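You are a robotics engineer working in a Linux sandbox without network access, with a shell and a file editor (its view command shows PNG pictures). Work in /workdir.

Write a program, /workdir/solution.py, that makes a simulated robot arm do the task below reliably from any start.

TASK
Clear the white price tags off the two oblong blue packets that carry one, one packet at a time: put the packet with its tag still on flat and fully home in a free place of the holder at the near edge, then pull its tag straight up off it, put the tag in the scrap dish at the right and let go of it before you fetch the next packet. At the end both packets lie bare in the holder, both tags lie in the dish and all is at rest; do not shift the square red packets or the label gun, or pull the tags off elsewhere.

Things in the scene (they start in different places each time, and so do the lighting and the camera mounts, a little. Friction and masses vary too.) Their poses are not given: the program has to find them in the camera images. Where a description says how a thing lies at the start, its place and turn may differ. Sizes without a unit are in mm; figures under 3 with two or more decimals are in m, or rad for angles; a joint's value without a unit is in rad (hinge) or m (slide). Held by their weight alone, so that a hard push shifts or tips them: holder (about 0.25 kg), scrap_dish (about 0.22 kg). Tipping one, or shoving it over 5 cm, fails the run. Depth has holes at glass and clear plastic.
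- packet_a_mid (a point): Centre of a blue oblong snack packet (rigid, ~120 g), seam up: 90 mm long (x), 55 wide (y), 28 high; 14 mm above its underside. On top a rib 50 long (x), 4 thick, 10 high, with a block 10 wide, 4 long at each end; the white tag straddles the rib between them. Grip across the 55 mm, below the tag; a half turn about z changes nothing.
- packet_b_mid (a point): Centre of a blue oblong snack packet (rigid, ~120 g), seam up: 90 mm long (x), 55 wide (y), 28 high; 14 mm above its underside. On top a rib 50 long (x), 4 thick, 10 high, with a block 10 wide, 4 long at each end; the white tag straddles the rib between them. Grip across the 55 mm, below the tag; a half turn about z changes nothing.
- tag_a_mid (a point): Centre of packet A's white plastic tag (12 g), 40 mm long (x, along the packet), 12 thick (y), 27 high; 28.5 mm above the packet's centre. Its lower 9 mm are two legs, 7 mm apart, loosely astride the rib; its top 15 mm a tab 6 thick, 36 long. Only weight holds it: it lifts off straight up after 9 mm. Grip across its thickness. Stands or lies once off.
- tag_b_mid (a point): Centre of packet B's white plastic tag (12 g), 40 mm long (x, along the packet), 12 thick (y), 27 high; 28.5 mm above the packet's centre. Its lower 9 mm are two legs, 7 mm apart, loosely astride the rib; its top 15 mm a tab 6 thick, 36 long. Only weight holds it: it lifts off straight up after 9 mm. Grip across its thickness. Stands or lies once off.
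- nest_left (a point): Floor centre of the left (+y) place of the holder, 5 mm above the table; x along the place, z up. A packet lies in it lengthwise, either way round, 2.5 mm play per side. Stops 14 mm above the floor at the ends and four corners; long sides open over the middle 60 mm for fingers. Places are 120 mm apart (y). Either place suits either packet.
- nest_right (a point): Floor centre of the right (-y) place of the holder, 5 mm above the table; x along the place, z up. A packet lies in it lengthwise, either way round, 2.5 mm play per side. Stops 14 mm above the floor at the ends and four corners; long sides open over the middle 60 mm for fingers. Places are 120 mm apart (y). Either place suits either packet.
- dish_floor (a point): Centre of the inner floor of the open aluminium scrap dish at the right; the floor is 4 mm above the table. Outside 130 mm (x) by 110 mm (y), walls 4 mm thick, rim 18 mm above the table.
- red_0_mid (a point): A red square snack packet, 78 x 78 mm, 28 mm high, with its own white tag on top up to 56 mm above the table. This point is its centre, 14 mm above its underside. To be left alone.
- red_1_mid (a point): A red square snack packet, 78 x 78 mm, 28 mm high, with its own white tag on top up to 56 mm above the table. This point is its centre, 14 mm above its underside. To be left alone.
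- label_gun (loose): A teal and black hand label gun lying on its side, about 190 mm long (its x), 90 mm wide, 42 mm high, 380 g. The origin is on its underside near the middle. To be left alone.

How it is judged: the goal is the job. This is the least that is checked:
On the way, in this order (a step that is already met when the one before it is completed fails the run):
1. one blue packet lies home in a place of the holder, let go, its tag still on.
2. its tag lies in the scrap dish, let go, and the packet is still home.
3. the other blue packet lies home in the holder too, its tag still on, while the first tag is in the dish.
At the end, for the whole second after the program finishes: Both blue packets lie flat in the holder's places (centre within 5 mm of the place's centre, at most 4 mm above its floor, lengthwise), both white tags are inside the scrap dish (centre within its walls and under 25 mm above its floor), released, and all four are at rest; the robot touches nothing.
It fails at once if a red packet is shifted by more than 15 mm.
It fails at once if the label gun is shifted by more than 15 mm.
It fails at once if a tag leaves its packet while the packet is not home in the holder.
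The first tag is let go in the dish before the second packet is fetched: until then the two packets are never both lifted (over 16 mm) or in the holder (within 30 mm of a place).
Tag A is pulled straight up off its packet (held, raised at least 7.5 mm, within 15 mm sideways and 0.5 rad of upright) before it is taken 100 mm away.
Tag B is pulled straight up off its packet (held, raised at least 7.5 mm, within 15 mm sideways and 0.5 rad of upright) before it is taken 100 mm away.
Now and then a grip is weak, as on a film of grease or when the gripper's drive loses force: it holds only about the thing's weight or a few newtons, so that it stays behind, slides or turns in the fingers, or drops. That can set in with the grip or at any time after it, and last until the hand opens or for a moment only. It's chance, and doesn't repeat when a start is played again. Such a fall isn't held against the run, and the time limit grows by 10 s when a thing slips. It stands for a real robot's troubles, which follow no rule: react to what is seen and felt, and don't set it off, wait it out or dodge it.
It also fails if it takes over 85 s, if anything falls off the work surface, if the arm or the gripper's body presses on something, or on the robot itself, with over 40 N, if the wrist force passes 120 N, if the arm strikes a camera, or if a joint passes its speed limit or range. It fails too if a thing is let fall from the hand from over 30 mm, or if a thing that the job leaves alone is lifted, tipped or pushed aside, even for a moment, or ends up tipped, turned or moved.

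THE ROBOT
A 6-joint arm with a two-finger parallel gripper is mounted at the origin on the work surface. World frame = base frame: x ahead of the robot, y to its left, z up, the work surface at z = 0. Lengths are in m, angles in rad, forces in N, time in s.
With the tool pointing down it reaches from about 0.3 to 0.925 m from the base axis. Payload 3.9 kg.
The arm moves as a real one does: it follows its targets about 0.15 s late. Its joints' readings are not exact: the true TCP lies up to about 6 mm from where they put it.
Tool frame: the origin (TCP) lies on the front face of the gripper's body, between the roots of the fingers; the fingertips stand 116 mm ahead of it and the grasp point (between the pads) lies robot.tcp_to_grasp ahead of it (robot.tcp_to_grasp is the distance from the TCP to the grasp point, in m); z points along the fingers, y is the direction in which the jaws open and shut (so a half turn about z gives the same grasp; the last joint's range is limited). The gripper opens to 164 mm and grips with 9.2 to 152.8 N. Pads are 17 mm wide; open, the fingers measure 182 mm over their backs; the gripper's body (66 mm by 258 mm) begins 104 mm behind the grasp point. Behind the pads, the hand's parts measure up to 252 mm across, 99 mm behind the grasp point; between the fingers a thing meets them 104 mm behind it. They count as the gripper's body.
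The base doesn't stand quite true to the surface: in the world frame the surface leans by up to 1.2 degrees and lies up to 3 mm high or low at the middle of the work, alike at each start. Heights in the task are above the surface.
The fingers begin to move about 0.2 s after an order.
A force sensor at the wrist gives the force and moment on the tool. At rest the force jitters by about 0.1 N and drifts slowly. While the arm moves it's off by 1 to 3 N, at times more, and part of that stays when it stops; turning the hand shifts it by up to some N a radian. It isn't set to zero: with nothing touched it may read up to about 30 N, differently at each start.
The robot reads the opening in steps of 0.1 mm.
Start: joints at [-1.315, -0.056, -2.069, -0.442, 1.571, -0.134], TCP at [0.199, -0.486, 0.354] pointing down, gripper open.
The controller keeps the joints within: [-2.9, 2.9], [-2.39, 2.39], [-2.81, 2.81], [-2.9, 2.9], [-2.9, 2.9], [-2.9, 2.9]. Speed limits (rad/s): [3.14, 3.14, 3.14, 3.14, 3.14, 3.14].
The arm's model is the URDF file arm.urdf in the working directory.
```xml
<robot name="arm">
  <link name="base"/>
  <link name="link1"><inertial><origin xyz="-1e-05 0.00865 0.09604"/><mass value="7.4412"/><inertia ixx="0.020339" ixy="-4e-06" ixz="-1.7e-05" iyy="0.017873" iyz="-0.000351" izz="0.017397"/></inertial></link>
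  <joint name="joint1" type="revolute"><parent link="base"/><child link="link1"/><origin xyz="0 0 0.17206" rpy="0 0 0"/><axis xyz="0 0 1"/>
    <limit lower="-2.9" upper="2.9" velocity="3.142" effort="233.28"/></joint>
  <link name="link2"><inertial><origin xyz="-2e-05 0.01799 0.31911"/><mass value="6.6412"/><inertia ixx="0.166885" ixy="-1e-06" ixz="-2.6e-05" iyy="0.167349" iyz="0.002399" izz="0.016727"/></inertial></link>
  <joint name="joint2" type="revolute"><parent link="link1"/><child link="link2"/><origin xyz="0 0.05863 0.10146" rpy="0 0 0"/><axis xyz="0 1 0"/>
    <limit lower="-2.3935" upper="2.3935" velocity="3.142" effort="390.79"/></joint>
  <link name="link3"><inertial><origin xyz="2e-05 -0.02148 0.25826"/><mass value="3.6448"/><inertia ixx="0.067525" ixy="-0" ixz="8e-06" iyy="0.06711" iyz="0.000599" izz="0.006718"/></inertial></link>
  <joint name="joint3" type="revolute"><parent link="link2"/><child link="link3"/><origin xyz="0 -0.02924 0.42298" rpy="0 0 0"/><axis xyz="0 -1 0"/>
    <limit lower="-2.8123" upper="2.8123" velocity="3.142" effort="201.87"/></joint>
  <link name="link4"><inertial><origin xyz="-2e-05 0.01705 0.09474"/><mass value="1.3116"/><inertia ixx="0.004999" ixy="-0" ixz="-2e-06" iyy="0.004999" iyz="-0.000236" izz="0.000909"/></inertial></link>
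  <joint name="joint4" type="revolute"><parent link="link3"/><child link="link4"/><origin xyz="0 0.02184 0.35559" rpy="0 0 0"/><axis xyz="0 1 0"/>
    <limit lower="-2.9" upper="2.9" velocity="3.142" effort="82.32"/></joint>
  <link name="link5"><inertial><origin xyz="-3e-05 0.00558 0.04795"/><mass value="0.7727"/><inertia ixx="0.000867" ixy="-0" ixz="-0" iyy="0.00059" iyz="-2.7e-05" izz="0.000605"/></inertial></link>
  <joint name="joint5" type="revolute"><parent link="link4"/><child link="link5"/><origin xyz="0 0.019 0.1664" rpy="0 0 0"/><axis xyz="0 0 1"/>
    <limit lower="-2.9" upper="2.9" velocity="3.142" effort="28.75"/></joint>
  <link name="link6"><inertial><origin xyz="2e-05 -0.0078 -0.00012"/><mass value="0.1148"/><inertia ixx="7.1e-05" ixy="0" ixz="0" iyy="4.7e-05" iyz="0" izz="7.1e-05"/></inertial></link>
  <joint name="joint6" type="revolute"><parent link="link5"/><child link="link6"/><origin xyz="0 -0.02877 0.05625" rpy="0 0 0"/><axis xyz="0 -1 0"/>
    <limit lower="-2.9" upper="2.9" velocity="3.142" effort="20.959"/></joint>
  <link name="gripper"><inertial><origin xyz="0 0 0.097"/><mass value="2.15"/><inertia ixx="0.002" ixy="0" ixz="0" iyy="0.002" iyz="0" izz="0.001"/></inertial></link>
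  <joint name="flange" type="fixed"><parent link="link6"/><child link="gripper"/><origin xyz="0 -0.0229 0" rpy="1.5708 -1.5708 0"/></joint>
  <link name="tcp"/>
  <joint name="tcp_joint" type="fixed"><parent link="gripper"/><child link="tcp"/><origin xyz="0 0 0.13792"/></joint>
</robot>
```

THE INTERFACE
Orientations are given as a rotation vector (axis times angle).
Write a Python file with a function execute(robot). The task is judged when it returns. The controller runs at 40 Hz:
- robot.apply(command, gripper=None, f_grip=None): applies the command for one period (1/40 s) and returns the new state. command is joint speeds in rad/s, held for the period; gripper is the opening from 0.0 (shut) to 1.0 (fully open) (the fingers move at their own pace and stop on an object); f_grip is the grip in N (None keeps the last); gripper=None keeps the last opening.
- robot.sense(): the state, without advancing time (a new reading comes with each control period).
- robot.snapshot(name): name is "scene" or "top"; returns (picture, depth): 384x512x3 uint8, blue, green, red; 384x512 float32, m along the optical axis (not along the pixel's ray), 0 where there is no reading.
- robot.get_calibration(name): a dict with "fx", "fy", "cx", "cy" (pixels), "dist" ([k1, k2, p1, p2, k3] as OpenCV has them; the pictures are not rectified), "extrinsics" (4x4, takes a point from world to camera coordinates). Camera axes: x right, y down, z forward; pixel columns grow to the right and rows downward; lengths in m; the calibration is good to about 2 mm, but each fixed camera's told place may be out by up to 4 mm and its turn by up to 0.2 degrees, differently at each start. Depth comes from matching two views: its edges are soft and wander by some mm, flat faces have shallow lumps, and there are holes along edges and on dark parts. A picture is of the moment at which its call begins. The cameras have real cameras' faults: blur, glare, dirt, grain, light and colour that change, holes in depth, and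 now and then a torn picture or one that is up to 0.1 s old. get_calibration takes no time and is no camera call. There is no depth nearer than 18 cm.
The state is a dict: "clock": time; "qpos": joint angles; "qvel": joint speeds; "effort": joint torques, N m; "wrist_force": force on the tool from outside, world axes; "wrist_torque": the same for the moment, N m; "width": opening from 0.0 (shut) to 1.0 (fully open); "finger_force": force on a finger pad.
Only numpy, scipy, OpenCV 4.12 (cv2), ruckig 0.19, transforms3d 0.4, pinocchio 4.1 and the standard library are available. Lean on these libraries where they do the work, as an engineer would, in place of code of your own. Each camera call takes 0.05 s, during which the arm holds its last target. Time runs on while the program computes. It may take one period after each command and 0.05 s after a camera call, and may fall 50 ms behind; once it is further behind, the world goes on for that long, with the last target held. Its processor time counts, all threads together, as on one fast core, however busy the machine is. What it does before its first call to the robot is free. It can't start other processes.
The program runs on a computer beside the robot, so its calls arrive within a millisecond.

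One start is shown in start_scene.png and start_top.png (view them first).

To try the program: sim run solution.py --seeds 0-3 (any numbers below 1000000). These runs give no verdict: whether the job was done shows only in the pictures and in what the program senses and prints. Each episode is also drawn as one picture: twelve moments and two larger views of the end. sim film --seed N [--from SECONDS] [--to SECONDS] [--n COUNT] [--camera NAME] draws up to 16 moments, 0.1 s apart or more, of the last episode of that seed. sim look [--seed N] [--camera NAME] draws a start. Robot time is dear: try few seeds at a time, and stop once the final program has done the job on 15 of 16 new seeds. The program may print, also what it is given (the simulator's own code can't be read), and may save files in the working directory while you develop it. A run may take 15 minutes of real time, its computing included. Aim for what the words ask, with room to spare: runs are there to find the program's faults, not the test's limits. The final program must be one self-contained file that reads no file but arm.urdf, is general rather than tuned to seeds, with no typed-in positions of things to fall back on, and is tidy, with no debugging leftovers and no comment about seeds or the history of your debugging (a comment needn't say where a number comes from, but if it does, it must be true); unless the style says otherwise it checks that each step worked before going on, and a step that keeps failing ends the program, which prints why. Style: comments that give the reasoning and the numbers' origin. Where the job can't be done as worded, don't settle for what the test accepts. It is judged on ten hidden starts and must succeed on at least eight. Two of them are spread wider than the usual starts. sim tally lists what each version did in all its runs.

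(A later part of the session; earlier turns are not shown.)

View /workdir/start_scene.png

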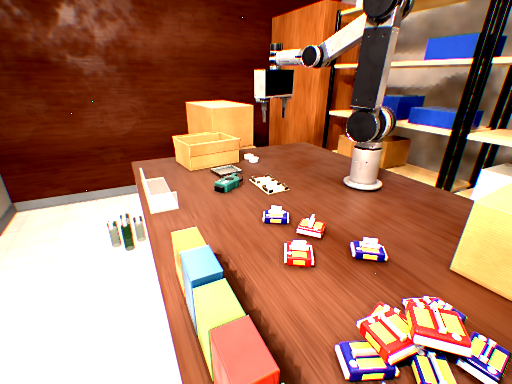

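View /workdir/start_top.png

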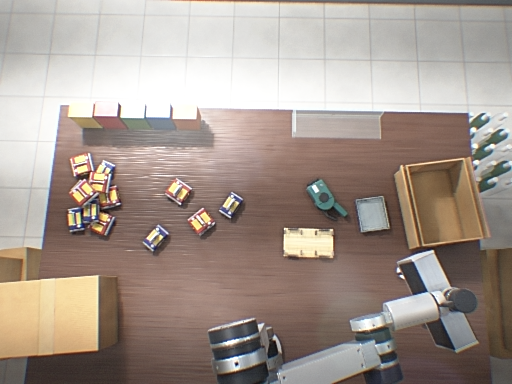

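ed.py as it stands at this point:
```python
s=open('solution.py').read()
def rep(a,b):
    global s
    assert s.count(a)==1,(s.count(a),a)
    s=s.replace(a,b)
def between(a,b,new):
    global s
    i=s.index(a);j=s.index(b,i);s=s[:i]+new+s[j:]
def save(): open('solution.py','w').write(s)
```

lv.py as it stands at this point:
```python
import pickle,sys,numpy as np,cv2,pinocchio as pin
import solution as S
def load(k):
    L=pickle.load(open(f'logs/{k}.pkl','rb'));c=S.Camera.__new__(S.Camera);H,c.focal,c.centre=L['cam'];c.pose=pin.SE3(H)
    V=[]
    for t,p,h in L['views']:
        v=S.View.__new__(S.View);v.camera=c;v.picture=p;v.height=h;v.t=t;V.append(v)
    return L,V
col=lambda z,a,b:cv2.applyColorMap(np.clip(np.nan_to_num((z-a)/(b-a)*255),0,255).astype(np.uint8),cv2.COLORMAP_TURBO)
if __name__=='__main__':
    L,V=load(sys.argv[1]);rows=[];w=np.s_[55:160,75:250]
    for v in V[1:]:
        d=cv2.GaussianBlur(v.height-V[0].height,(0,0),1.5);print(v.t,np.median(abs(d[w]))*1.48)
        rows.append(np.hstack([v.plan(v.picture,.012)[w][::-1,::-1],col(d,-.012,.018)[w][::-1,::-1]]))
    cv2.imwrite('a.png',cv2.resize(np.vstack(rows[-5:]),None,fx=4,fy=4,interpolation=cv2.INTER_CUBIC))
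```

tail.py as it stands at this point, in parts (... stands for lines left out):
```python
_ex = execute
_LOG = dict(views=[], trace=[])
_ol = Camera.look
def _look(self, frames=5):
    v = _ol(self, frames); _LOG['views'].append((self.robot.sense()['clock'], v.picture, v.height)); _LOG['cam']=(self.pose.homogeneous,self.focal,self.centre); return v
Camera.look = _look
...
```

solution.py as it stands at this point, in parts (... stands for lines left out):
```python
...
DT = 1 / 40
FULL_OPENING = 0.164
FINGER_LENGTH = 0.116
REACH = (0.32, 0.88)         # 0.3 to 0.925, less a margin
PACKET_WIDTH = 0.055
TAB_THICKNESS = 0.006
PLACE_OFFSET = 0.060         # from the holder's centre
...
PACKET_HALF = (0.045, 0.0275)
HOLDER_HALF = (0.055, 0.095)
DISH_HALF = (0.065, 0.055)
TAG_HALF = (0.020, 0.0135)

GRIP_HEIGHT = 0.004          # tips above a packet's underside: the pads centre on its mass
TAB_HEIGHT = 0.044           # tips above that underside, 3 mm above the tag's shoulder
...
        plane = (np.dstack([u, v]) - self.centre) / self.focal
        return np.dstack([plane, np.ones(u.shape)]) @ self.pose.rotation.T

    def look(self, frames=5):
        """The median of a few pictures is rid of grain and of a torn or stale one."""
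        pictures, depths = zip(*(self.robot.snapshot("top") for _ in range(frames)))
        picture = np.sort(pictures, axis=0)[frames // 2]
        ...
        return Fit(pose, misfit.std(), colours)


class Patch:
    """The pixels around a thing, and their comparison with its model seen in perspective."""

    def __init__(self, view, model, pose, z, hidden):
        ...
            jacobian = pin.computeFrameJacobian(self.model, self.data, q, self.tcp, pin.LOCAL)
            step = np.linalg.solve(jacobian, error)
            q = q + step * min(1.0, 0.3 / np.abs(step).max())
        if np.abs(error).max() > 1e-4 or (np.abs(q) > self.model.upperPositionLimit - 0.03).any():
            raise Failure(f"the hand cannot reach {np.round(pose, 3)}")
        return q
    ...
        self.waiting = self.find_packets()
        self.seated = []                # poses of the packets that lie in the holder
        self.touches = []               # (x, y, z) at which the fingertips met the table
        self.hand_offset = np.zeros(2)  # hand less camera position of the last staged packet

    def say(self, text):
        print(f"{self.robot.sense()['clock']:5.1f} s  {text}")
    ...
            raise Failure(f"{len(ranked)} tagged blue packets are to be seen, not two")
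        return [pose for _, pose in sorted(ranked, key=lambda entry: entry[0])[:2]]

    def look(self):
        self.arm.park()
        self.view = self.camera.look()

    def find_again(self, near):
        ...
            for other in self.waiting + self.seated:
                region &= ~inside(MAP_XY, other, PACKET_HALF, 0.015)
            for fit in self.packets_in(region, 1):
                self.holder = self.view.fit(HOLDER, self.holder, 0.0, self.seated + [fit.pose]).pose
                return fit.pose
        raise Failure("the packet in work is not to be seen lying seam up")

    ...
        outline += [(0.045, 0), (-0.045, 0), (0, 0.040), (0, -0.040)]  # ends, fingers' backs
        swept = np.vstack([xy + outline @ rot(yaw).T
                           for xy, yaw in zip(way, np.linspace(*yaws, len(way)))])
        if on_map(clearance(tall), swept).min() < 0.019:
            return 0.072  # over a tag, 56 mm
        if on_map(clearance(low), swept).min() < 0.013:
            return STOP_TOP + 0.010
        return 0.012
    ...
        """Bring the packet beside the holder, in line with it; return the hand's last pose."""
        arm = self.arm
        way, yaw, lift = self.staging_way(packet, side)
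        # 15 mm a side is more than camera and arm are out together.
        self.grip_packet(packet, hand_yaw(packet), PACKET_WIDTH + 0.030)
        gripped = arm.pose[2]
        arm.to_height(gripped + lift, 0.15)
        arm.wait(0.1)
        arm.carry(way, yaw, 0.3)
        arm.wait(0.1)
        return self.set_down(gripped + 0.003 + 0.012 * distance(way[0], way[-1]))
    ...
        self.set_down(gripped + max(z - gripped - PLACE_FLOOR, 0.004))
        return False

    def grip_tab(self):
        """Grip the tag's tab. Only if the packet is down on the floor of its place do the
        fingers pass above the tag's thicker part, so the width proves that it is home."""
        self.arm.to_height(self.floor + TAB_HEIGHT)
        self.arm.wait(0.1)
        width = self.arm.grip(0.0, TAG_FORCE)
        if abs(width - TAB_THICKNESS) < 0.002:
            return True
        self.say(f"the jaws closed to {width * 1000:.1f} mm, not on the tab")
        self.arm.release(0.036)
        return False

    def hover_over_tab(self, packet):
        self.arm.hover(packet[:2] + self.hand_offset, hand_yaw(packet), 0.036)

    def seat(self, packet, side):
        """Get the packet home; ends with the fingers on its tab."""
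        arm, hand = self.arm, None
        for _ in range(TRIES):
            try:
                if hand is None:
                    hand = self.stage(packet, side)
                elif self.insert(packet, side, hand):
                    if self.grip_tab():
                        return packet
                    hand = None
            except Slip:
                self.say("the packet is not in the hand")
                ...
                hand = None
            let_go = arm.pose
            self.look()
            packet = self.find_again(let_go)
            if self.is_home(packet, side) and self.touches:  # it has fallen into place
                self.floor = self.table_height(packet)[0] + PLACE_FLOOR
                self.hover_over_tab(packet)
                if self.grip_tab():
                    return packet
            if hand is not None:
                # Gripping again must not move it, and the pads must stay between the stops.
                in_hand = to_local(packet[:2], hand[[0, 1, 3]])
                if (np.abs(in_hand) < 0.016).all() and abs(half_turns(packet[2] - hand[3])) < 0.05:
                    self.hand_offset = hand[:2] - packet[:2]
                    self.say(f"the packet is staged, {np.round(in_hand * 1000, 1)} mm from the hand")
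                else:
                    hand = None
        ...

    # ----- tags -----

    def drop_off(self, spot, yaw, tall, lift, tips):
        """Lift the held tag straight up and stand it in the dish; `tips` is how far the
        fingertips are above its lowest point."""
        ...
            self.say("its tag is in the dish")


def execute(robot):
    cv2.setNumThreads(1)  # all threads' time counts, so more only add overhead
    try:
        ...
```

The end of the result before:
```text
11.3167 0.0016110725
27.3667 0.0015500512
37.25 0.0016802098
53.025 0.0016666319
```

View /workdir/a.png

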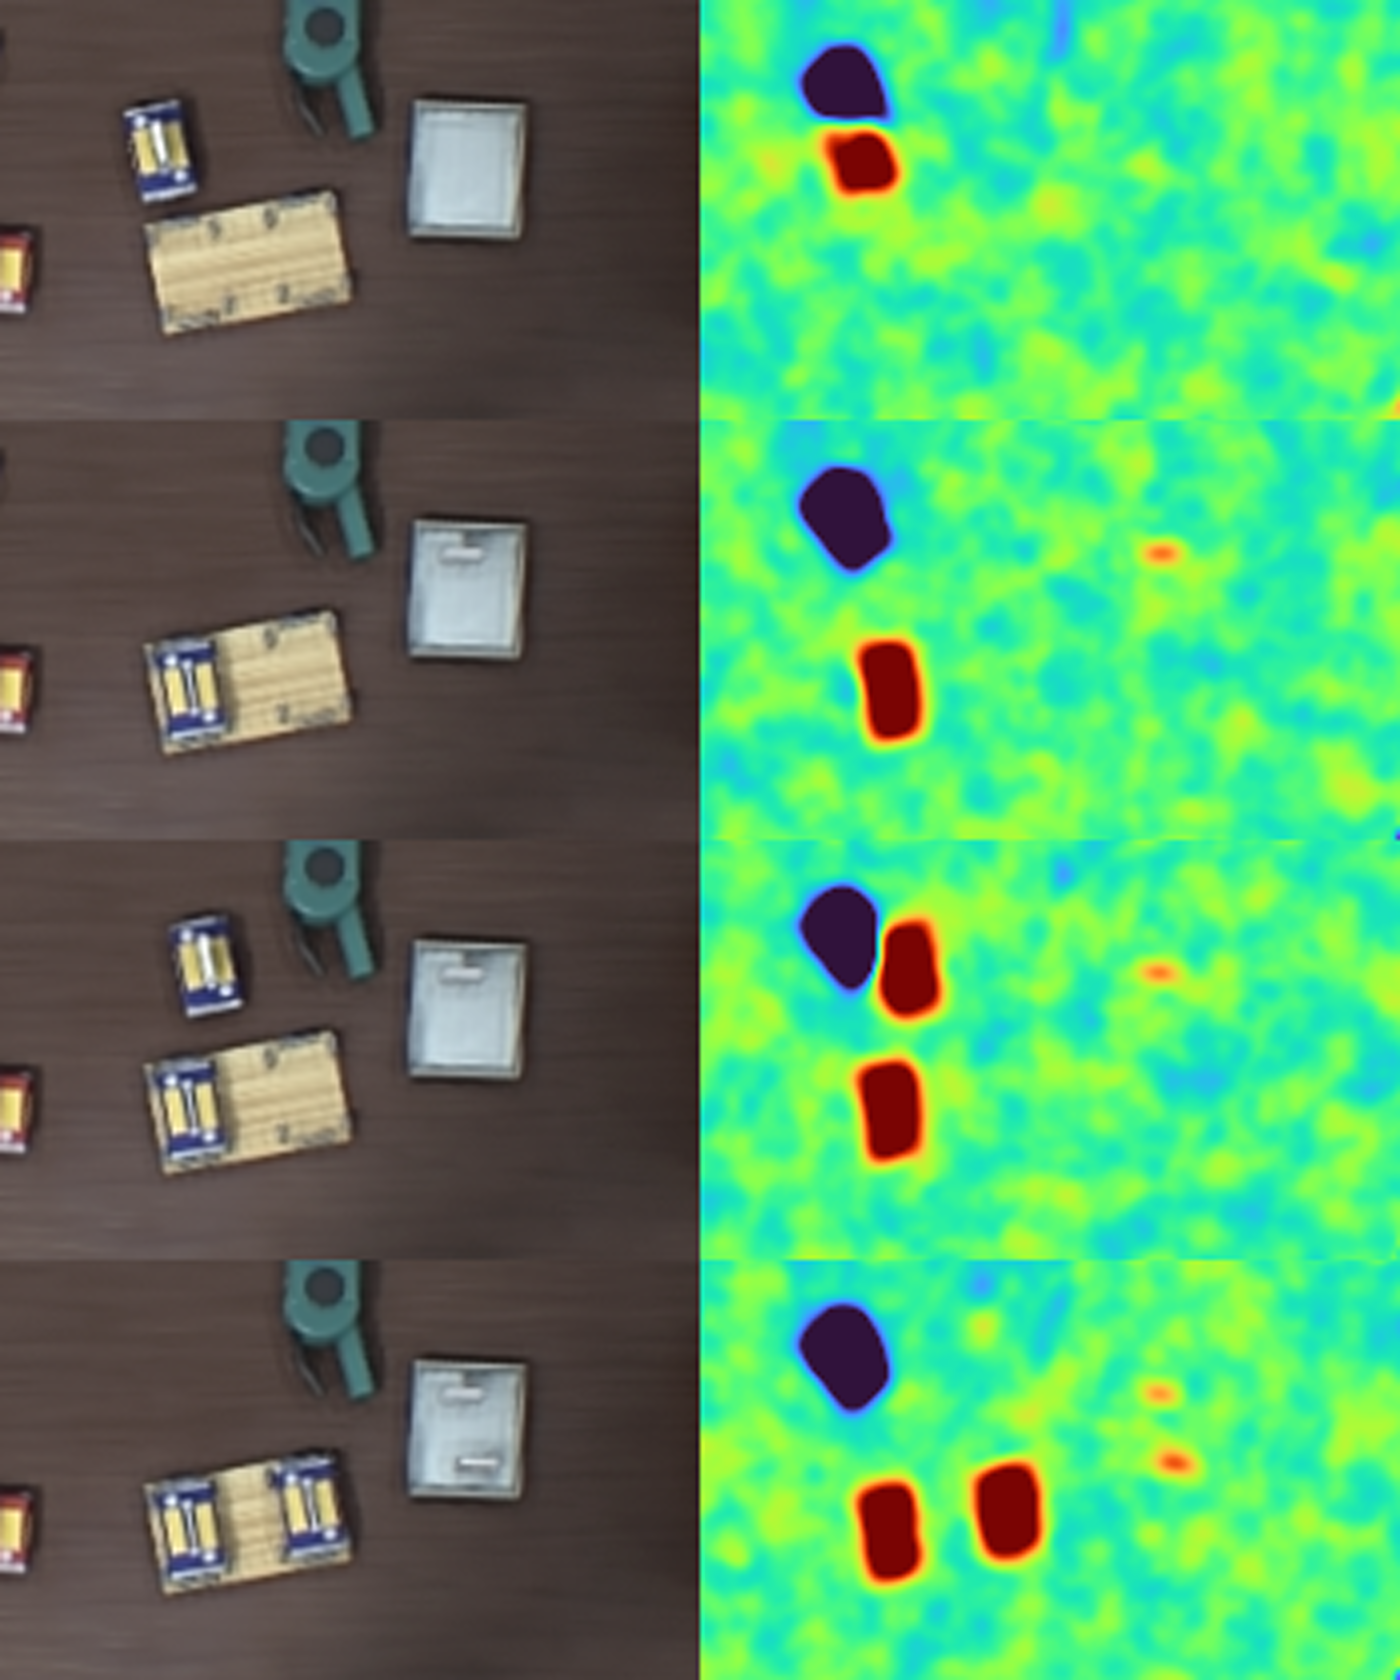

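```bash
cd /workdir; python3 - <<'E'
from ed import *
rep("REACH = (0.32, 0.88)         # 0.3 to 0.925, less a margin\n","")
rep("TRIES = 6\n","TRIES = 6\nREACH = (0.388, 0.88)        # by the URDF, joint 3 meets its limit at 0.37 at table height\n")
rep("self.model.upperPositionLimit - 0.03","self.model.upperPositionLimit - 0.012")
rep("TAG_HALF = (0.020, 0.0135)\n","")
rep("swept).min() < 0.019","swept).min() < 0.022")
rep("swept).min() < 0.013","swept).min() < 0.016")
rep('''        self.hand_offset = np.zeros(2)  # hand less camera position of the last staged packet
''','''        self.hand_error = np.zeros(2)   # hand less camera position, as far as it is known
        self.floor = None               # the place's floor, as felt through the packet
        self.ground = Ground()
        self.ground.add(self.view, self.waiting)
''')
rep('''class Patch:
''','''class Ground:
    """The scene without the blue packets, averaged over several looks. The depth's lumps
    stay in place, so against this a tag shows as a bump of 10 mm in 1.5 mm of noise."""

    def __init__(self):
        self.total = np.zeros((2,) + MAP_X.shape, np.float32)
        self.count = np.zeros(MAP_X.shape, np.float32)

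    @staticmethod
    def maps(view):
        """Height, and the blue channel, in which white stands out most from wood and cream."""
        return np.array([view.height, view.plan(view.picture, 0.012)[..., 0]], np.float32)

    def add(self, view, packets):
        free = ~np.any([inside(MAP_XY, p, PACKET_HALF, 0.02) for p in packets], axis=0)
        self.total += self.maps(view) * free
        self.count += free

    def gain(self, view, packets):
        """How much higher and whiter it now is, the given bare packets apart."""
        maps = self.maps(view)
        usual = self.total / np.maximum(self.count, 1)
        usual[1][self.count == 0] = np.median(maps[1])  # never seen bare: plain table
        rise, white = maps - usual
        for packet in packets:
            body = 0.028 * inside(MAP_XY, packet, (0.042, 0.0275)).astype(np.float32)
            body += 0.010 * inside(MAP_XY, packet, (0.025, 0.002))
            rise -= cv2.GaussianBlur(body, (0, 0), 1.5)  # as soft as the depth's edges
            white[inside(MAP_XY, packet, PACKET_HALF, 0.006)] = 0
        return cv2.GaussianBlur(rise, (0, 0), 1.5), white


class Patch:
''')
rep('''                self.holder = self.view.fit(HOLDER, self.holder, 0.0, self.seated + [fit.pose]).pose
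''','''                hidden = self.seated + [fit.pose]
                self.holder = self.view.fit(HOLDER, self.holder, 0.0, hidden).pose
''')
rep('''        # 15 mm a side is more than camera and arm are out together.
        self.grip_packet(packet, hand_yaw(packet), PACKET_WIDTH + 0.030)
''','''        # Camera and arm may be out by over 10 mm, so open 20 mm wider on each side, or
        # split the gap to a neighbour evenly about the finger (9 mm thick).
        sides = [shifted(packet, 0.0, s * PACKET_HALF[1])[:2] for s in (1, -1)]
        gap = on_map(clearance(self.obstacles(packet)[0]), sides).min()
        opening = PACKET_WIDTH + np.clip(gap - 0.009, 0.024, 0.040)
        self.grip_packet(packet[:2] + self.hand_error, hand_yaw(packet), opening)
''')
rep('arm.carry(way, yaw, 0.3)','arm.carry(way + self.hand_error, yaw, 0.3)')
between('    def grip_tab(self):','    def seat(self','''    def grip_tab(self):
        """Close the jaws at the height of the tag's tab; return their width."""
        self.arm.to_height(self.floor + TAB_HEIGHT)
        self.arm.wait(0.1)
        return self.arm.grip(0.0, TAG_FORCE)

    def feels_home(self):
        """Only if the packet is down on the floor of its place do the fingers pass above
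        the tag's thicker part, so the tab's width proves it."""
        width = self.grip_tab()
        if abs(width - TAB_THICKNESS) < 0.002:
            return True
        self.say(f"the jaws closed to {width * 1000:.1f} mm, not on the tab")
        self.arm.release(0.036)
        return False

    def hover_over_tab(self, packet):
        self.arm.hover(packet[:2] + self.hand_error, hand_yaw(packet), 0.070)

''')
rep('''                    if self.grip_tab():
                        return packet
                    hand = None''','''                    if self.feels_home():
                        return packet
                    hand = None''')
rep('''                if self.grip_tab():
                    return packet
            if hand is not None:''','''                if self.feels_home():
                    return packet
            if hand is not None:''')
rep('''            packet = self.find_again(let_go)
''','''            packet = self.find_again(let_go)
            self.ground.add(self.view, self.waiting + self.seated + [packet])
''')
rep("(np.abs(in_hand) < 0.016).all()","(np.abs(in_hand) < 0.019).all()")
rep('''                    self.hand_offset = hand[:2] - packet[:2]
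''','''                    # The jaws centred it only across, so only that part is hand-eye error.
                    self.hand_error = rot(hand[3]) @ [0.0, -in_hand[1]]
''')
between('    def drop_off(','def execute(','''    def drop_off(self, spot, tall):
        """Lift the held tag straight up, then stand it in the dish and let go."""
        arm = self.arm
        goal = spot[:2] + self.hand_error
        room = clearance(tall)
        way = Routes(arm.pose, room, TAG_RADIUS).to(goal)
        table, doubt = self.table_height(goal)
        hang = 0.015  # held by the tab, the tag reaches this far below the fingertips
        # Over a tag (56 mm) where the way is tight, else over the stops and the rim.
        over = 0.068 if on_map(room, way).min() < TAG_RADIUS else STOP_TOP + 0.012
        arm.to_height(max(arm.pose[2] + TAG_PULL, table + hang + over), 0.08)
        arm.wait(0.15)
        # Nearly shut, the jaws point along the dish, which keeps the hand's wide body out
        # of the neighbourhood at its sides; wider, they fit beside the other tag only across.
        yaw = self.dish[2] + (np.pi / 2 if arm.width < 0.020 else 0.0)
        arm.carry(way, hand_yaw(np.r_[goal, yaw]), 0.3)
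        arm.wait(0.1)
        arm.to_height(table + DISH_FLOOR + hang + doubt + 0.002, 0.1)
        if arm.touch(table - doubt) is None:
            raise Failure("the tag does not meet the floor of the dish")
        arm.release(arm.width + 0.012)

    def find_tag(self, packets, region):
        """The highest new bump in a region: its height, and the pose of a tag there."""
        rise, white = self.ground.gain(self.view, packets)
        peak = np.unravel_index(np.where(region, rise, -1).argmax(), rise.shape)
        near = np.linalg.norm(MAP_XY - MAP_XY[peak], axis=-1) < 0.032
        # Colour outlines it more sharply, unless it lies on something as bright as itself.
        clear = cv2.blur(white, (3, 3))[near].max() > 40
        shape = (white if clear else rise)[near]
        weights = np.clip(shape / np.percentile(shape, 95) - 0.4, 1e-6, 0.4)
        centre = np.average(MAP_XY[near], axis=0, weights=weights)
        axis = np.linalg.eigh(np.cov(MAP_XY[near].T, aweights=weights))[1][:, 1]
        return rise[peak], np.r_[centre, np.arctan2(axis[1], axis[0])]

    def grip_fallen_tag(self, tag, packet, tall, attempt):
        """Grip a tag that lies or stands loose; return the jaws' width."""
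        arm = self.arm
        local = to_local(tag[:2], packet)
        if inside(tag[:2], packet, PACKET_HALF):
            # On the packet's back: close lengthwise, with the pads (17 mm) beside the rib.
            aim = shifted(packet, local[0], np.copysign(max(abs(local[1]), 0.016), local[1]))
            arm.hover(aim[:2] + self.hand_error, hand_yaw(aim + [0, 0, np.pi / 2]), 0.075)
            arm.to_height(self.floor + TAB_HEIGHT + 0.004)
            arm.touch(self.floor + 0.030)
            return arm.grip(0.0, TAG_FORCE)
        blocked = tall | inside(MAP_XY, packet, PACKET_HALF)
        blocked |= inside(MAP_XY, self.dish, DISH_HALF) & ~inside(MAP_XY, self.dish, DISH_HALF, -0.005)
        for _, x, y, half_x, half_y, z in HOLDER.layers:
            if z > PLACE_FLOOR * 1000:
                stop = shifted(self.holder, x / 1000, y / 1000)
                blocked |= inside(MAP_XY, stop, (half_x / 1000, half_y / 1000))
        room = clearance(blocked)

        def worth(turn):
            """Room for the fingers' stroke; a grip square to the tag's sides counts extra."""
            stroke = [shifted(tag + [0, 0, turn], 0.0, s * y)[:2]
                      for s in (1, -1) for y in (0.015, 0.028, 0.040)]
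            return min(on_map(room, stroke).min(), 0.020) + 0.003 * np.cos(4 * turn)

        turns = sorted(np.radians([90, 0, 30, 60, 120, 150]), key=worth, reverse=True)
        aim = tag + [0, 0, turns[attempt % 3]]  # after a miss, try the next best
        arm.hover(aim[:2] + self.hand_error, hand_yaw(aim), 0.064)
        cramped = on_map(room, tag) < 0.06
        floor = self.feel_floor(PLACE_FLOOR + (0.028 if cramped else 0.0))
        arm.to_height(floor + 0.0015)
        return arm.grip(0.0, TAG_FORCE)

    def scrap_tag(self, staged, side, spot):
        """Take the gripped tag to the dish, and fetch it again if it slips. Returns the
        poses of the packet and of the tag."""
        arm, packet = self.arm, self.place(side)
        tall, _ = self.obstacles(staged)
        misses, rib_is_bare = 0, False
        for _ in range(TRIES):
            delivered = False
            if arm.held is not None:
                try:
                    self.drop_off(spot, tall)
                    delivered = True
                except Slip:
                    self.say("the tag has slipped from the fingers")
                    arm.release(0.030)
                self.look(5 if delivered else 11)
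                packet = self.find_again(packet)
                if not self.is_home(packet, side):
                    raise Failure("the packet is no longer home in the holder")
                rib_is_bare = delivered

            packets = self.waiting + self.seated + [packet]
            # A tag can only be between holder and dish, or have bounced a little beyond.
            way = np.linspace(packet[:2], self.dish[:2], 20)
            region = np.linalg.norm(MAP_XY[:, :, None] - way, axis=-1).min(axis=-1) < 0.15
            region &= clearance(tall) > 0.012
            by_packet = inside(MAP_XY, packet, PACKET_HALF, 0.012)
            bump, tag = self.find_tag(packets, region & ~by_packet)
            if bump > TAG_BUMP and inside(tag[:2], self.dish, DISH_HALF, -0.009):
                return packet, tag
            if bump <= TAG_BUMP and delivered:  # faint, but it was felt to stand in the dish
                return packet, spot

            if bump <= TAG_BUMP and not rib_is_bare:
                self.say("feeling for the tag on the packet")
                self.hover_over_tab(packet)
                width = self.grip_tab()
                rib_is_bare = True
            else:
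                if bump <= TAG_BUMP:
                    _, tag = self.find_tag(packets, by_packet)
                self.say(f"picking the tag up at {np.round(tag, 3)}")
                width = self.grip_fallen_tag(tag, packet, tall, misses)
                misses += arm.held is None
            if arm.held is None or width > 0.050:  # the tag's diagonal is 48 mm
                self.say(f"the jaws closed to {width * 1000:.1f} mm, not on the tag")
                arm.release(width + 0.020)
                self.look(11)
        raise Failure("the tag cannot be brought to the dish")

    def run(self):
        # The far place comes first, so that no tag is carried over a seated packet.
        sides = sorted((1, -1), key=lambda side: -distance(self.place(side), self.dish))
        # First the packet with the lower carry, else the nearer: it may be in the other's way.
        self.waiting.sort(key=lambda packet: (self.staging_way(packet, sides[0])[2],
                                              distance(packet, self.holder)))
        # 56 mm apart, the first tag (27 mm high) can topple without reaching the second.
        spots = [shifted(self.dish, x, 0.0) for x in (0.028, -0.028)]
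        for side in sides:
            packet = self.waiting.pop(0)
            if self.seated:
                packet = self.find_again(packet)
            staged = self.seat(packet, side)
            self.say("the packet is home")
            packet, tag = self.scrap_tag(staged, side, spots[0])
            self.say("its tag is in the dish")
            self.seated.append(packet)
            spots.sort(key=lambda spot: -distance(spot, tag))
            self.ground.renew(inside(MAP_XY, self.dish, DISH_HALF, 0.02))
            self.ground.add(self.view, self.waiting + self.seated)


''')
rep('''    def gain(self, view''','''    def renew(self, region):
        self.total[:, region] = self.count[region] = 0

    def gain(self, view''')
rep('''    def look(self):
        self.arm.park()
        self.view = self.camera.look()''','''    def look(self, frames=5):
        self.arm.park()
        self.view = self.camera.look(frames)''')
rep('def look(self, frames=5):\n        """The median','def look(self, frames):\n        """The median')
rep("TRIES = 6\n","TAG_BUMP = 0.006             # a tag's least rise in the smoothed depth: four times the noise\nTRIES = 6\n")
save()
E
cat >> tail.py <<'E'
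_ft=Job.find_tag
def _ftag(self,packets,region):
    b,t=_ft(self,packets,region); rise,white=self.ground.gain(self.view,packets); _LOG.setdefault('gain',[]).append((rise,white))
    bf=self.view.fit(BARE_PACKET,packets[-1],PLACE_FLOOR); loc=to_local(bf.pose[:2],self.holder)*1e3
    print('       [dev] bump %.1f'%(b*1e3),t.round(3),'in dish',(to_local(t[:2],self.dish)*1e3).round(),'packet resid %.1f'%(rise[inside(MAP_XY,packets[-1],PACKET_HALF,.012)].max()*1e3),'bare fit err %.1f %.1f %.1fdeg'%(loc[0],loc[1]-60*np.sign(loc[1]),57.3*half_turns(bf.pose[2]-self.holder[2]))); return b,t
Job.find_tag=_ftag
E
sed -i 's/def _look(self, frames=5)/def _look(self, frames)/' tail.py
cat solution.py tail.py > dev.py; sim run dev.py --seeds 0,2,3,4
```

```text
seed 0: ran (57.69 s, 2.04 s of it while the program computed)
  peaks (forces smoothed over 0.04 s; joint_speed as a share of its limit): {'wrist_N': 35.63, 'joint_speed': 0.54}
  printed:
           [dev] lift 0.012
           [dev] floor 0.1 expected 0.0 +-13.0 0.0
           [dev] packet [ 0.5186  0.1061 -0.1915] holder moved [ 0. -0.  0.] rel [-20. 171.] 0.1deg
     11.4 s  the packet is staged, [-2.5  5.7] mm from the hand
           [dev] floor 0.3 expected 0.1 +-3.9 0.0
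     18.8 s  the packet touches 5.0 mm above the table
     20.5 s  the packet is home
           [dev] packet [ 0.5175 -0.0087 -0.1904] holder moved [-0.2 -0.1 -0. ] in nest err 1.2 -1.3 0.2deg
           [dev] bump 13.3 [ 0.632 -0.329  1.721] in dish [36. 13.] packet resid 6.6 bare fit err 1.3 -1.2 0.1deg
     27.8 s  its tag is in the dish
           [dev] packet [0.6181 0.3559 1.0269] holder moved [ 0. -0. -0.] rel [ 30. 436.] 69.9deg
           [dev] lift 0.072
           [dev] floor -0.2 expected 0.1 +-5.4 0.0
           [dev] packet [ 0.4503 -0.2278 -0.1922] holder moved [-0. -0.  0.] rel [ -23. -169.] 0.1deg
     40.8 s  the packet is staged, [3.  2.4] mm from the hand
           [dev] floor 0.7 expected 0.3 +-7.1 0.0
     48.0 s  the packet touches 4.9 mm above the table
     49.8 s  the packet is home
           [dev] packet [ 0.4946 -0.1238 -0.1919] holder moved [ 0.   1.2 -0.2] in nest err 1.2 0.2 0.2deg
           [dev] bump 9.7 [ 0.577 -0.349  1.837] in dish [-20.  -3.] packet resid 6.7 bare fit err 1.3 -0.2 0.1deg
     56.4 s  its tag is in the dish
    Done: both packets lie bare in the holder and both tags in the dish.
    key 22575 peak at 43.5
seed 2: ran (31.01 s, 1.46 s of it while the program computed)
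  peaks (forces smoothed over 0.04 s; joint_speed as a share of its limit): {'wrist_N': 32.84, 'joint_speed': 0.54}
  printed:
           [dev] lift 0.012
           [dev] floor -5.2 expected 0.0 +-13.0 0.0
           [dev] packet [ 0.4912  0.1518 -0.1644] holder moved [ 0.  0. -0.] rel [ 10. 171.] 0.1deg
     12.7 s  the packet is staged, [6.4 4.9] mm from the hand
           [dev] floor -5.7 expected -5.2 +-3.9 0.0
     20.2 s  the packet touches 5.2 mm above the table
     22.0 s  the packet is home
    Stopped: the packet in work is not to be seen lying seam up.
    key 52789 peak at 15.8
seed 3: ran (71.61 s, 2.43 s of it while the program computed)
  peaks (forces smoothed over 0.04 s; joint_speed as a share of its limit): {'wrist_N': 36.98, 'joint_speed': 0.54}
  printed:
           [dev] lift 0.012
           [dev] floor 2.9 expected 0.0 +-13.0 0.0
           [dev] packet [ 0.4486 -0.0347  0.0369] holder moved [0. 0. 0.] rel [  8. 170.] 0.1deg
     12.6 s  the packet is staged, [ 0.5 -2.7] mm from the hand
           [dev] floor 2.7 expected 2.9 +-8.4 0.0
     19.6 s  the packet touches 11.9 mm above the table
           [dev] packet [ 0.4494 -0.0347  0.029 ] holder moved [0. 0. 0.] rel [  9. 170.] -0.3deg
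     24.6 s  the packet is staged, [ 1.3 -2.8] mm from the hand
           [dev] floor 2.6 expected 2.7 +-3.0 0.0
     31.8 s  the packet touches 4.6 mm above the table
     33.6 s  the packet is home
           [dev] packet [ 0.444  -0.1454  0.0388] holder moved [-0.  -0.3 -0. ] in nest err -0.2 -0.7 0.2deg
           [dev] bump 10.2 [ 0.536 -0.407  1.518] in dish [32.  3.] packet resid 6.6 bare fit err -0.1 -1.2 0.6deg
     40.9 s  its tag is in the dish
           [dev] packet [ 0.4217  0.461  -0.7029] holder moved [-0. -0.  0.] rel [ -2. 666.] -42.3deg
           [dev] lift 0.072
           [dev] floor 3.6 expected 2.9 +-5.2 0.0
           [dev] packet [ 0.5881 -0.273   0.0441] holder moved [ 0.  0. -0.] rel [139. -73.] 0.6deg
     54.4 s  the packet is staged, [ 8.1 -4.1] mm from the hand
           [dev] floor 1.1 expected 2.7 +-6.3 0.0
     61.8 s  the packet touches 5.4 mm above the table
     63.6 s  the packet is home
           [dev] packet [ 0.4478 -0.2661  0.04  ] holder moved [ 0.   0.3 -0.3] in nest err -0.3 -1.7 0.7deg
           [dev] bump 12.4 [ 0.485 -0.409  1.386] in dish [-19.  -6.] packet resid 8.0 bare fit err -0.3 -1.6 0.7deg
     70.3 s  its tag is in the dish
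    Done: both packets lie bare in the holder and both tags in the dish.
    key 24997 peak at 27.3
seed 4: ran (59.3 s, 1.97 s of it while the program computed)
  peaks (forces smoothed over 0.04 s; joint_speed as a share of its limit): {'wrist_N': 35.22, 'joint_speed': 0.54}
  printed:
           [dev] lift 0.012
           [dev] floor -1.4 expected 0.0 +-13.0 0.0
           [dev] packet [ 0.5457  0.1361 -0.1701] holder moved [ 0. -0.  0.] rel [ 25. 167.] 0.2deg
     11.6 s  the packet is staged, [1.7 0.4] mm from the hand
           [dev] floor -1.3 expected -1.4 +-3.5 0.0
     18.9 s  the packet touches 5.1 mm above the table
     20.7 s  the packet is home
           [dev] packet [ 0.5028  0.0338 -0.1787] holder moved [-0.1 -0.6 -0.1] in nest err 0.1 -0.4 -0.2deg
           [dev] bump 11.2 [ 0.518 -0.422  1.21 ] in dish [31. -1.] packet resid 5.7 bare fit err 0.3 -0.2 0.1deg
     28.6 s  its tag is in the dish
           [dev] packet [ 0.6747  0.2183 -0.9803] holder moved [0. 0. 0.] rel [137. 271.] -46.1deg
           [dev] lift 0.012
           [dev] floor -1.5 expected -1.4 +-4.6 0.0
           [dev] packet [ 0.6402  0.0156 -0.1582] holder moved [-0. -0.  0.] rel [138.  66.] 1.0deg
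     38.4 s  the packet is staged, [0.2 0. ] mm from the hand
           [dev] floor -1.7 expected -1.4 +-4.5 0.0
     49.1 s  the packet touches 5.5 mm above the table
     50.8 s  the packet is home
           [dev] packet [ 0.4829 -0.085  -0.1876] holder moved [-0.1  0.  -0.2] in nest err 1.4 -0.9 -0.5deg
           [dev] bump 9.6 [ 0.456 -0.422  1.153] in dish [-31.  -9.] packet resid 6.0 bare fit err 1.6 -1.1 -0.9deg
     58.0 s  its tag is in the dish
    Done: both packets lie bare in the holder and both tags in the dish.
    key 09718 peak at 14.5
seed 0 drawn, picture: /workdir/pics/film_14_0.png
seed 2 drawn, picture: /workdir/pics/film_14_2.png
seed 3 drawn, picture: /workdir/pics/film_14_3.png
seed 4 drawn, picture: /workdir/pics/film_14_4.png
4 run
```

View /workdir/pics/film_14_2.png

```bash
cd /workdir; cat > tr.py <<'E'
import pickle,sys,numpy as np
np.set_printoptions(suppress=True,linewidth=200,precision=1)
T=np.array(pickle.load(open(f'logs/{sys.argv[1]}.pkl','rb'))['trace']);a,b=map(float,sys.argv[2:4]);n=int(sys.argv[4])
T=T[(T[:,0]>a)&(T[:,0]<b)]
for l in T[::n]:print('%.2f'%l[0],l[1:4]*1e3,'%.2f'%l[4],l[5:8]-T[0,5:8],'%.1f %.1f'%(l[8]*1e3,l[9]))
E
python3 tr.py 24997 15.5 23 6; echo; python3 tr.py 09718 40 49 12; python3 lv.py 52789
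```

View /workdir/a.png

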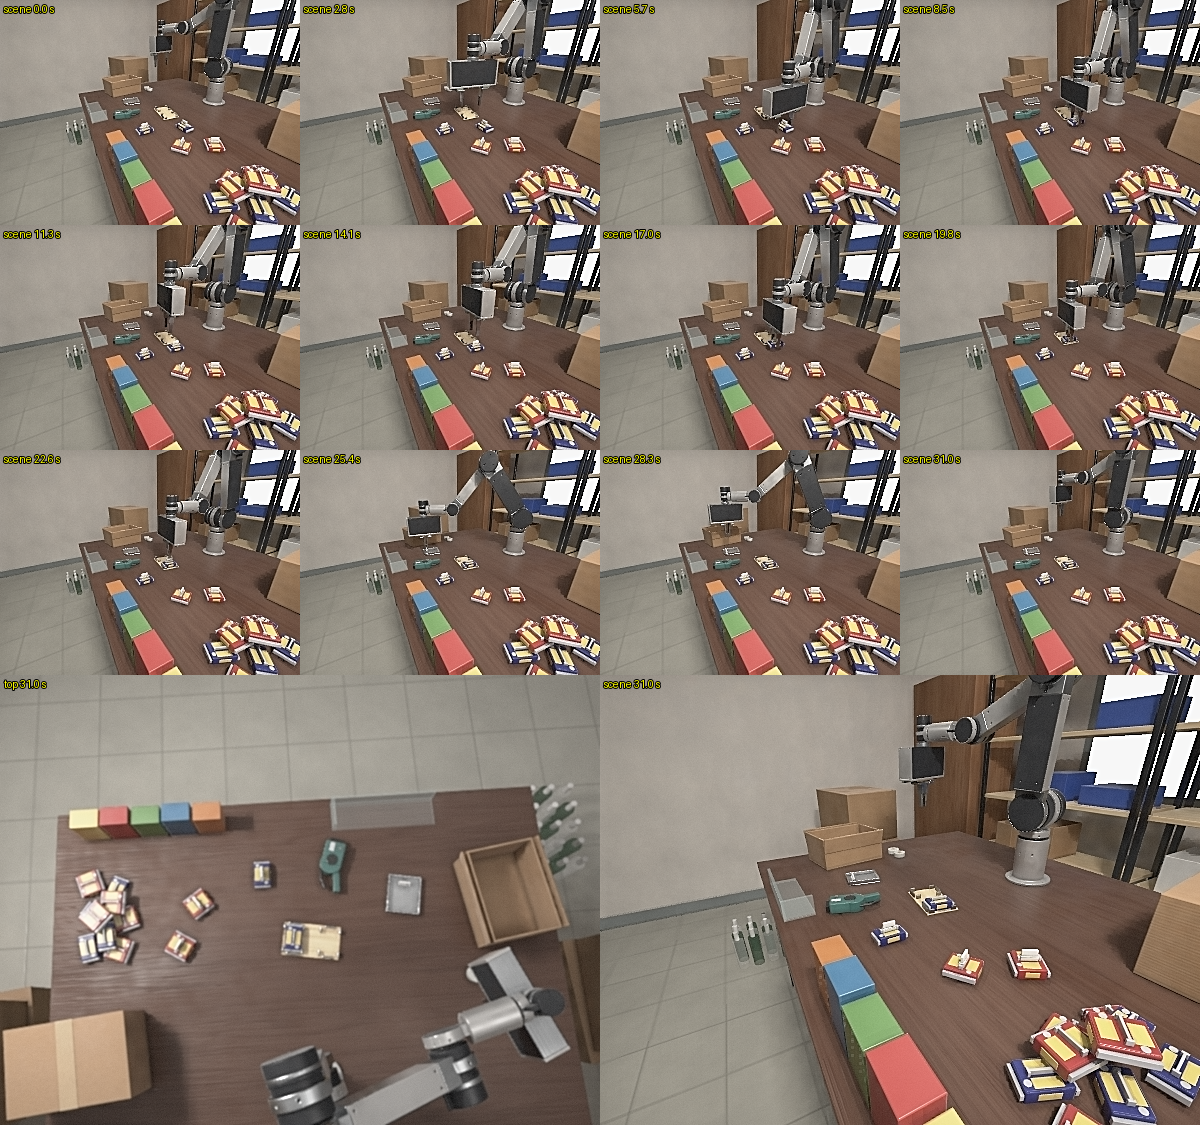

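```text
15.51 [448.2 -32.1   4.7] 0.03 [0. 0. 0.] 75.0 0.0
15.66 [448.2 -32.1   2.9] 0.03 [ 0.1 -0.1  0.5] 75.0 0.0
15.81 [448.3 -32.1   2.7] 0.04 [-5.3 -0.4 12.3] 75.0 6.2
15.96 [447.  -31.7   4.4] 0.04 [-0.5 -0.2  0. ] 75.0 0.0
16.11 [447.7 -31.9   6.3] 0.04 [-0.5 -0.  -0.3] 75.0 0.0
16.26 [447.9 -32.    6.7] 0.03 [-0.3 -0.1  0.4] 62.4 0.0
16.41 [448.  -32.    6.8] 0.03 [-0.4 -0.2 -0.9] 54.8 35.0
16.56 [448.  -32.    6.9] 0.03 [-0.4 -0.1 -2.1] 54.8 35.0
16.71 [447.7 -31.9  13.6] 0.03 [-0.4 -0.9 -1.9] 54.8 35.0
16.86 [448.4 -32.   29.4] 0.03 [-0.1  0.4 -0.3] 54.8 35.0
17.01 [448.4 -32.   35.3] 0.03 [-0.3  0.1 -0.7] 54.8 35.0
17.16 [448.  -32.6  35.7] 0.03 [-0.  2. -2.] 54.8 35.0
17.31 [448.1 -46.   36.1] 0.04 [ 0.1  1.1 -2.5] 54.8 35.0
17.46 [448.1 -73.1  36.5] 0.03 [-0.4 -0.3 -2.3] 54.8 35.0
17.61 [ 447.3 -102.9   36.5] 0.03 [-1.1  0.9 -0.9] 54.8 35.0
17.76 [ 445.4 -129.7   36.5] 0.03 [ 0.7 -2.2 -1.1] 54.8 35.0
17.91 [ 444.  -140.5   36.3] 0.03 [-1.1 -0.7 -1.9] 54.8 35.0
18.06 [ 443.5 -141.7   35.5] 0.03 [-1.1  0.2 -1.5] 54.8 35.0
18.21 [ 444.5 -142.2   32.1] 0.03 [ 0.4 -0.3 -1.5] 54.8 35.0
18.36 [ 444.  -142.    30.2] 0.03 [-0.2  0.4 -1.5] 54.8 35.0
18.51 [ 443.9 -142.    30. ] 0.03 [-0.2 -0.1 -1.4] 54.8 35.0
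18.66 [ 443.9 -142.    29.4] 0.03 [-0.3  0.3 -1.3] 54.8 35.0
18.81 [ 443.8 -141.9   27.7] 0.03 [-0.4  0.1 -1.6] 54.8 35.0
18.96 [ 443.7 -141.9   25.9] 0.03 [-0.2  0.3 -1.2] 54.8 35.0
19.11 [ 443.7 -141.9   24.1] 0.03 [-0.4  0.  -1.5] 54.8 35.0
19.26 [ 443.8 -142.    22.3] 0.03 [-0.4 -0.1 -0.5] 54.9 10.9
19.41 [ 443.7 -141.9   20.5] 0.03 [-0.3 -0.2 -1.3] 54.8 35.0
19.56 [ 443.9 -142.    18.8] 0.03 [-0.4  0.9  2.5] 54.7 35.0
19.71 [ 444.2 -142.    18.4] 0.03 [-1.8 -0.2  5.7] 54.8 35.0
19.86 [ 442.4 -141.1   22. ] 0.03 [-0.3  0.1 -3. ] 54.8 35.0
20.01 [ 443.1 -141.4   32.3] 0.03 [-0.5  0.3 -0.3] 54.8 35.0
20.16 [ 443.5 -141.6   35.3] 0.03 [-0.5 -0.1 -1.6] 54.8 35.0
20.31 [ 444.3 -139.4   36. ] 0.03 [-1.  -2.1 -1.5] 54.8 35.0
20.46 [ 446.2 -120.2   36. ] 0.03 [-0.1 -1.8 -1.3] 54.8 35.0
20.61 [447.7 -91.5  36. ] 0.03 [ 0.4  0.4 -0.6] 54.8 35.0
20.76 [448.3 -61.7  36. ] 0.03 [-1.  -0.4 -2.1] 54.8 35.0
20.91 [448.5 -39.1  35.9] 0.03 [-0.1  2.2 -1. ] 54.8 35.0
21.06 [448.4 -32.8  36. ] 0.04 [-0.5  0.5 -1.7] 54.8 35.0
21.21 [448.9 -32.4  35. ] 0.03 [ 0.4 -0.  -0.2] 54.8 35.0
21.36 [448.7 -32.3  25.7] 0.03 [-0.9  0.7 -1.5] 54.8 35.0
21.51 [448.2 -32.2  16.2] 0.03 [-0.3  0.6 -2. ] 54.8 35.0
21.66 [448.4 -32.2  14.2] 0.03 [-1.2 -0.1  1.3] 54.8 35.0
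21.81 [448.5 -32.2  14.2] 0.03 [-1.2 -0.   2.8] 54.8 35.0
21.96 [448.8 -32.2  13.5] 0.03 [-2.2  1.1  9.2] 54.8 35.0
22.11 [448.6 -32.2  14. ] 0.03 [ 1.2 -1.   3.6] 54.8 35.0
22.26 [447.9 -32.   13.8] 0.03 [-0.3  0.2  0.2] 67.4 0.0
22.41 [447.9 -32.   14. ] 0.03 [-0.3  0.   0.1] 74.7 0.0
22.56 [446.9 -31.8  18.6] 0.03 [-0.3  0.  -2.3] 75.0 0.0
22.71 [447.2 -31.8  42.7] 0.03 [ 0.1 -0.6 -0.2] 75.0 0.0
22.86 [448.2 -31.9  77.4] 0.03 [ 0.1 -0.4  1.2] 75.0 0.0

40.01 [641.7  14.7  94.3] -0.18 [0. 0. 0.] 75.0 0.0
40.31 [641.2  14.8  31.3] -0.18 [-0.9  0.5 -3.2] 75.0 0.0
40.61 [640.6  15.1   4.4] -0.18 [-0.2  0.1 -3.2] 75.0 0.0
40.91 [640.5  15.5   3.2] -0.18 [-0.1  0.1 -3.4] 75.0 0.0
41.21 [640.2  15.6  -0.6] -0.18 [-0.7  0.  -3.5] 75.0 0.0
41.51 [639.9  15.6  -1.4] -0.18 [-0.2  0.3 -3.8] 75.0 0.0
41.81 [639.5  15.7   1.8] -0.18 [-0.5  0.5 -3.2] 71.7 0.0
42.11 [639.9  15.7   2.3] -0.18 [-0.5  0.1 -4.4] 54.8 35.0
42.41 [639.9  15.7  18.5] -0.18 [-0.6  0.6 -5.4] 54.8 35.0
42.71 [640.6  15.9  62.3] -0.18 [-0.  -0.3 -3.3] 54.8 35.0
43.01 [640.   16.   74.2] -0.18 [-0.4 -0.1 -4.7] 54.8 35.0
43.31 [639.6  46.8  75. ] -0.18 [-0.2 -1.5 -4.3] 54.8 35.0
43.61 [621.  102.4  74.8] -0.18 [ 0.5  0.3 -4.6] 54.8 35.0
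43.91 [575.8 140.8  74.7] -0.18 [ 1.   0.1 -6.3] 54.8 35.0
44.21 [519.5 160.8  74.8] -0.18 [-0.6 -0.6 -4.6] 54.8 35.0
44.51 [461.  166.1  74.9] -0.18 [-0.9  0.6 -3.9] 54.8 35.0
44.81 [412.2 134.2  74.9] -0.18 [-0.6  1.9 -4.9] 54.8 35.0
45.11 [388.6  81.2  74.8] -0.19 [-0.8  0.9 -4.6] 54.8 35.0
45.41 [388.4  21.3  74.8] -0.19 [-0.1  0.4 -4.1] 54.8 35.0
45.71 [396.3 -36.9  74.8] -0.19 [-2.5  0.2 -4.2] 54.8 35.0
46.01 [439.3 -74.3  75.1] -0.19 [-1.3 -1.  -4.3] 54.8 35.0
46.31 [479.1 -83.4  75. ] -0.19 [ 0.4 -0.3 -4.1] 54.8 35.0
46.61 [482.7 -84.2  69.8] -0.19 [-0.4  0.3 -3. ] 54.8 35.0
46.91 [482.2 -84.2  46.2] -0.19 [-0.5  1.  -4.8] 54.8 35.0
47.21 [481.8 -84.   26.7] -0.19 [-0.6  0.  -4.8] 54.8 35.0
47.51 [482.  -84.   25.7] -0.19 [-0.8 -0.  -4.4] 54.8 35.0
47.81 [481.9 -84.   22.7] -0.19 [-0.2  0.4 -4.6] 54.8 35.0
48.11 [481.8 -84.   19.1] -0.19 [-0.5  0.5 -4.1] 54.8 35.0
48.41 [481.8 -84.   15.5] -0.19 [-0.4  0.3 -4.2] 54.8 35.0
48.71 [481.9 -84.   11.9] -0.19 [-0.8 -0.1 -4.8] 54.8 35.0
12.6583 0.0015242579
29.5417 0.0016865738
```

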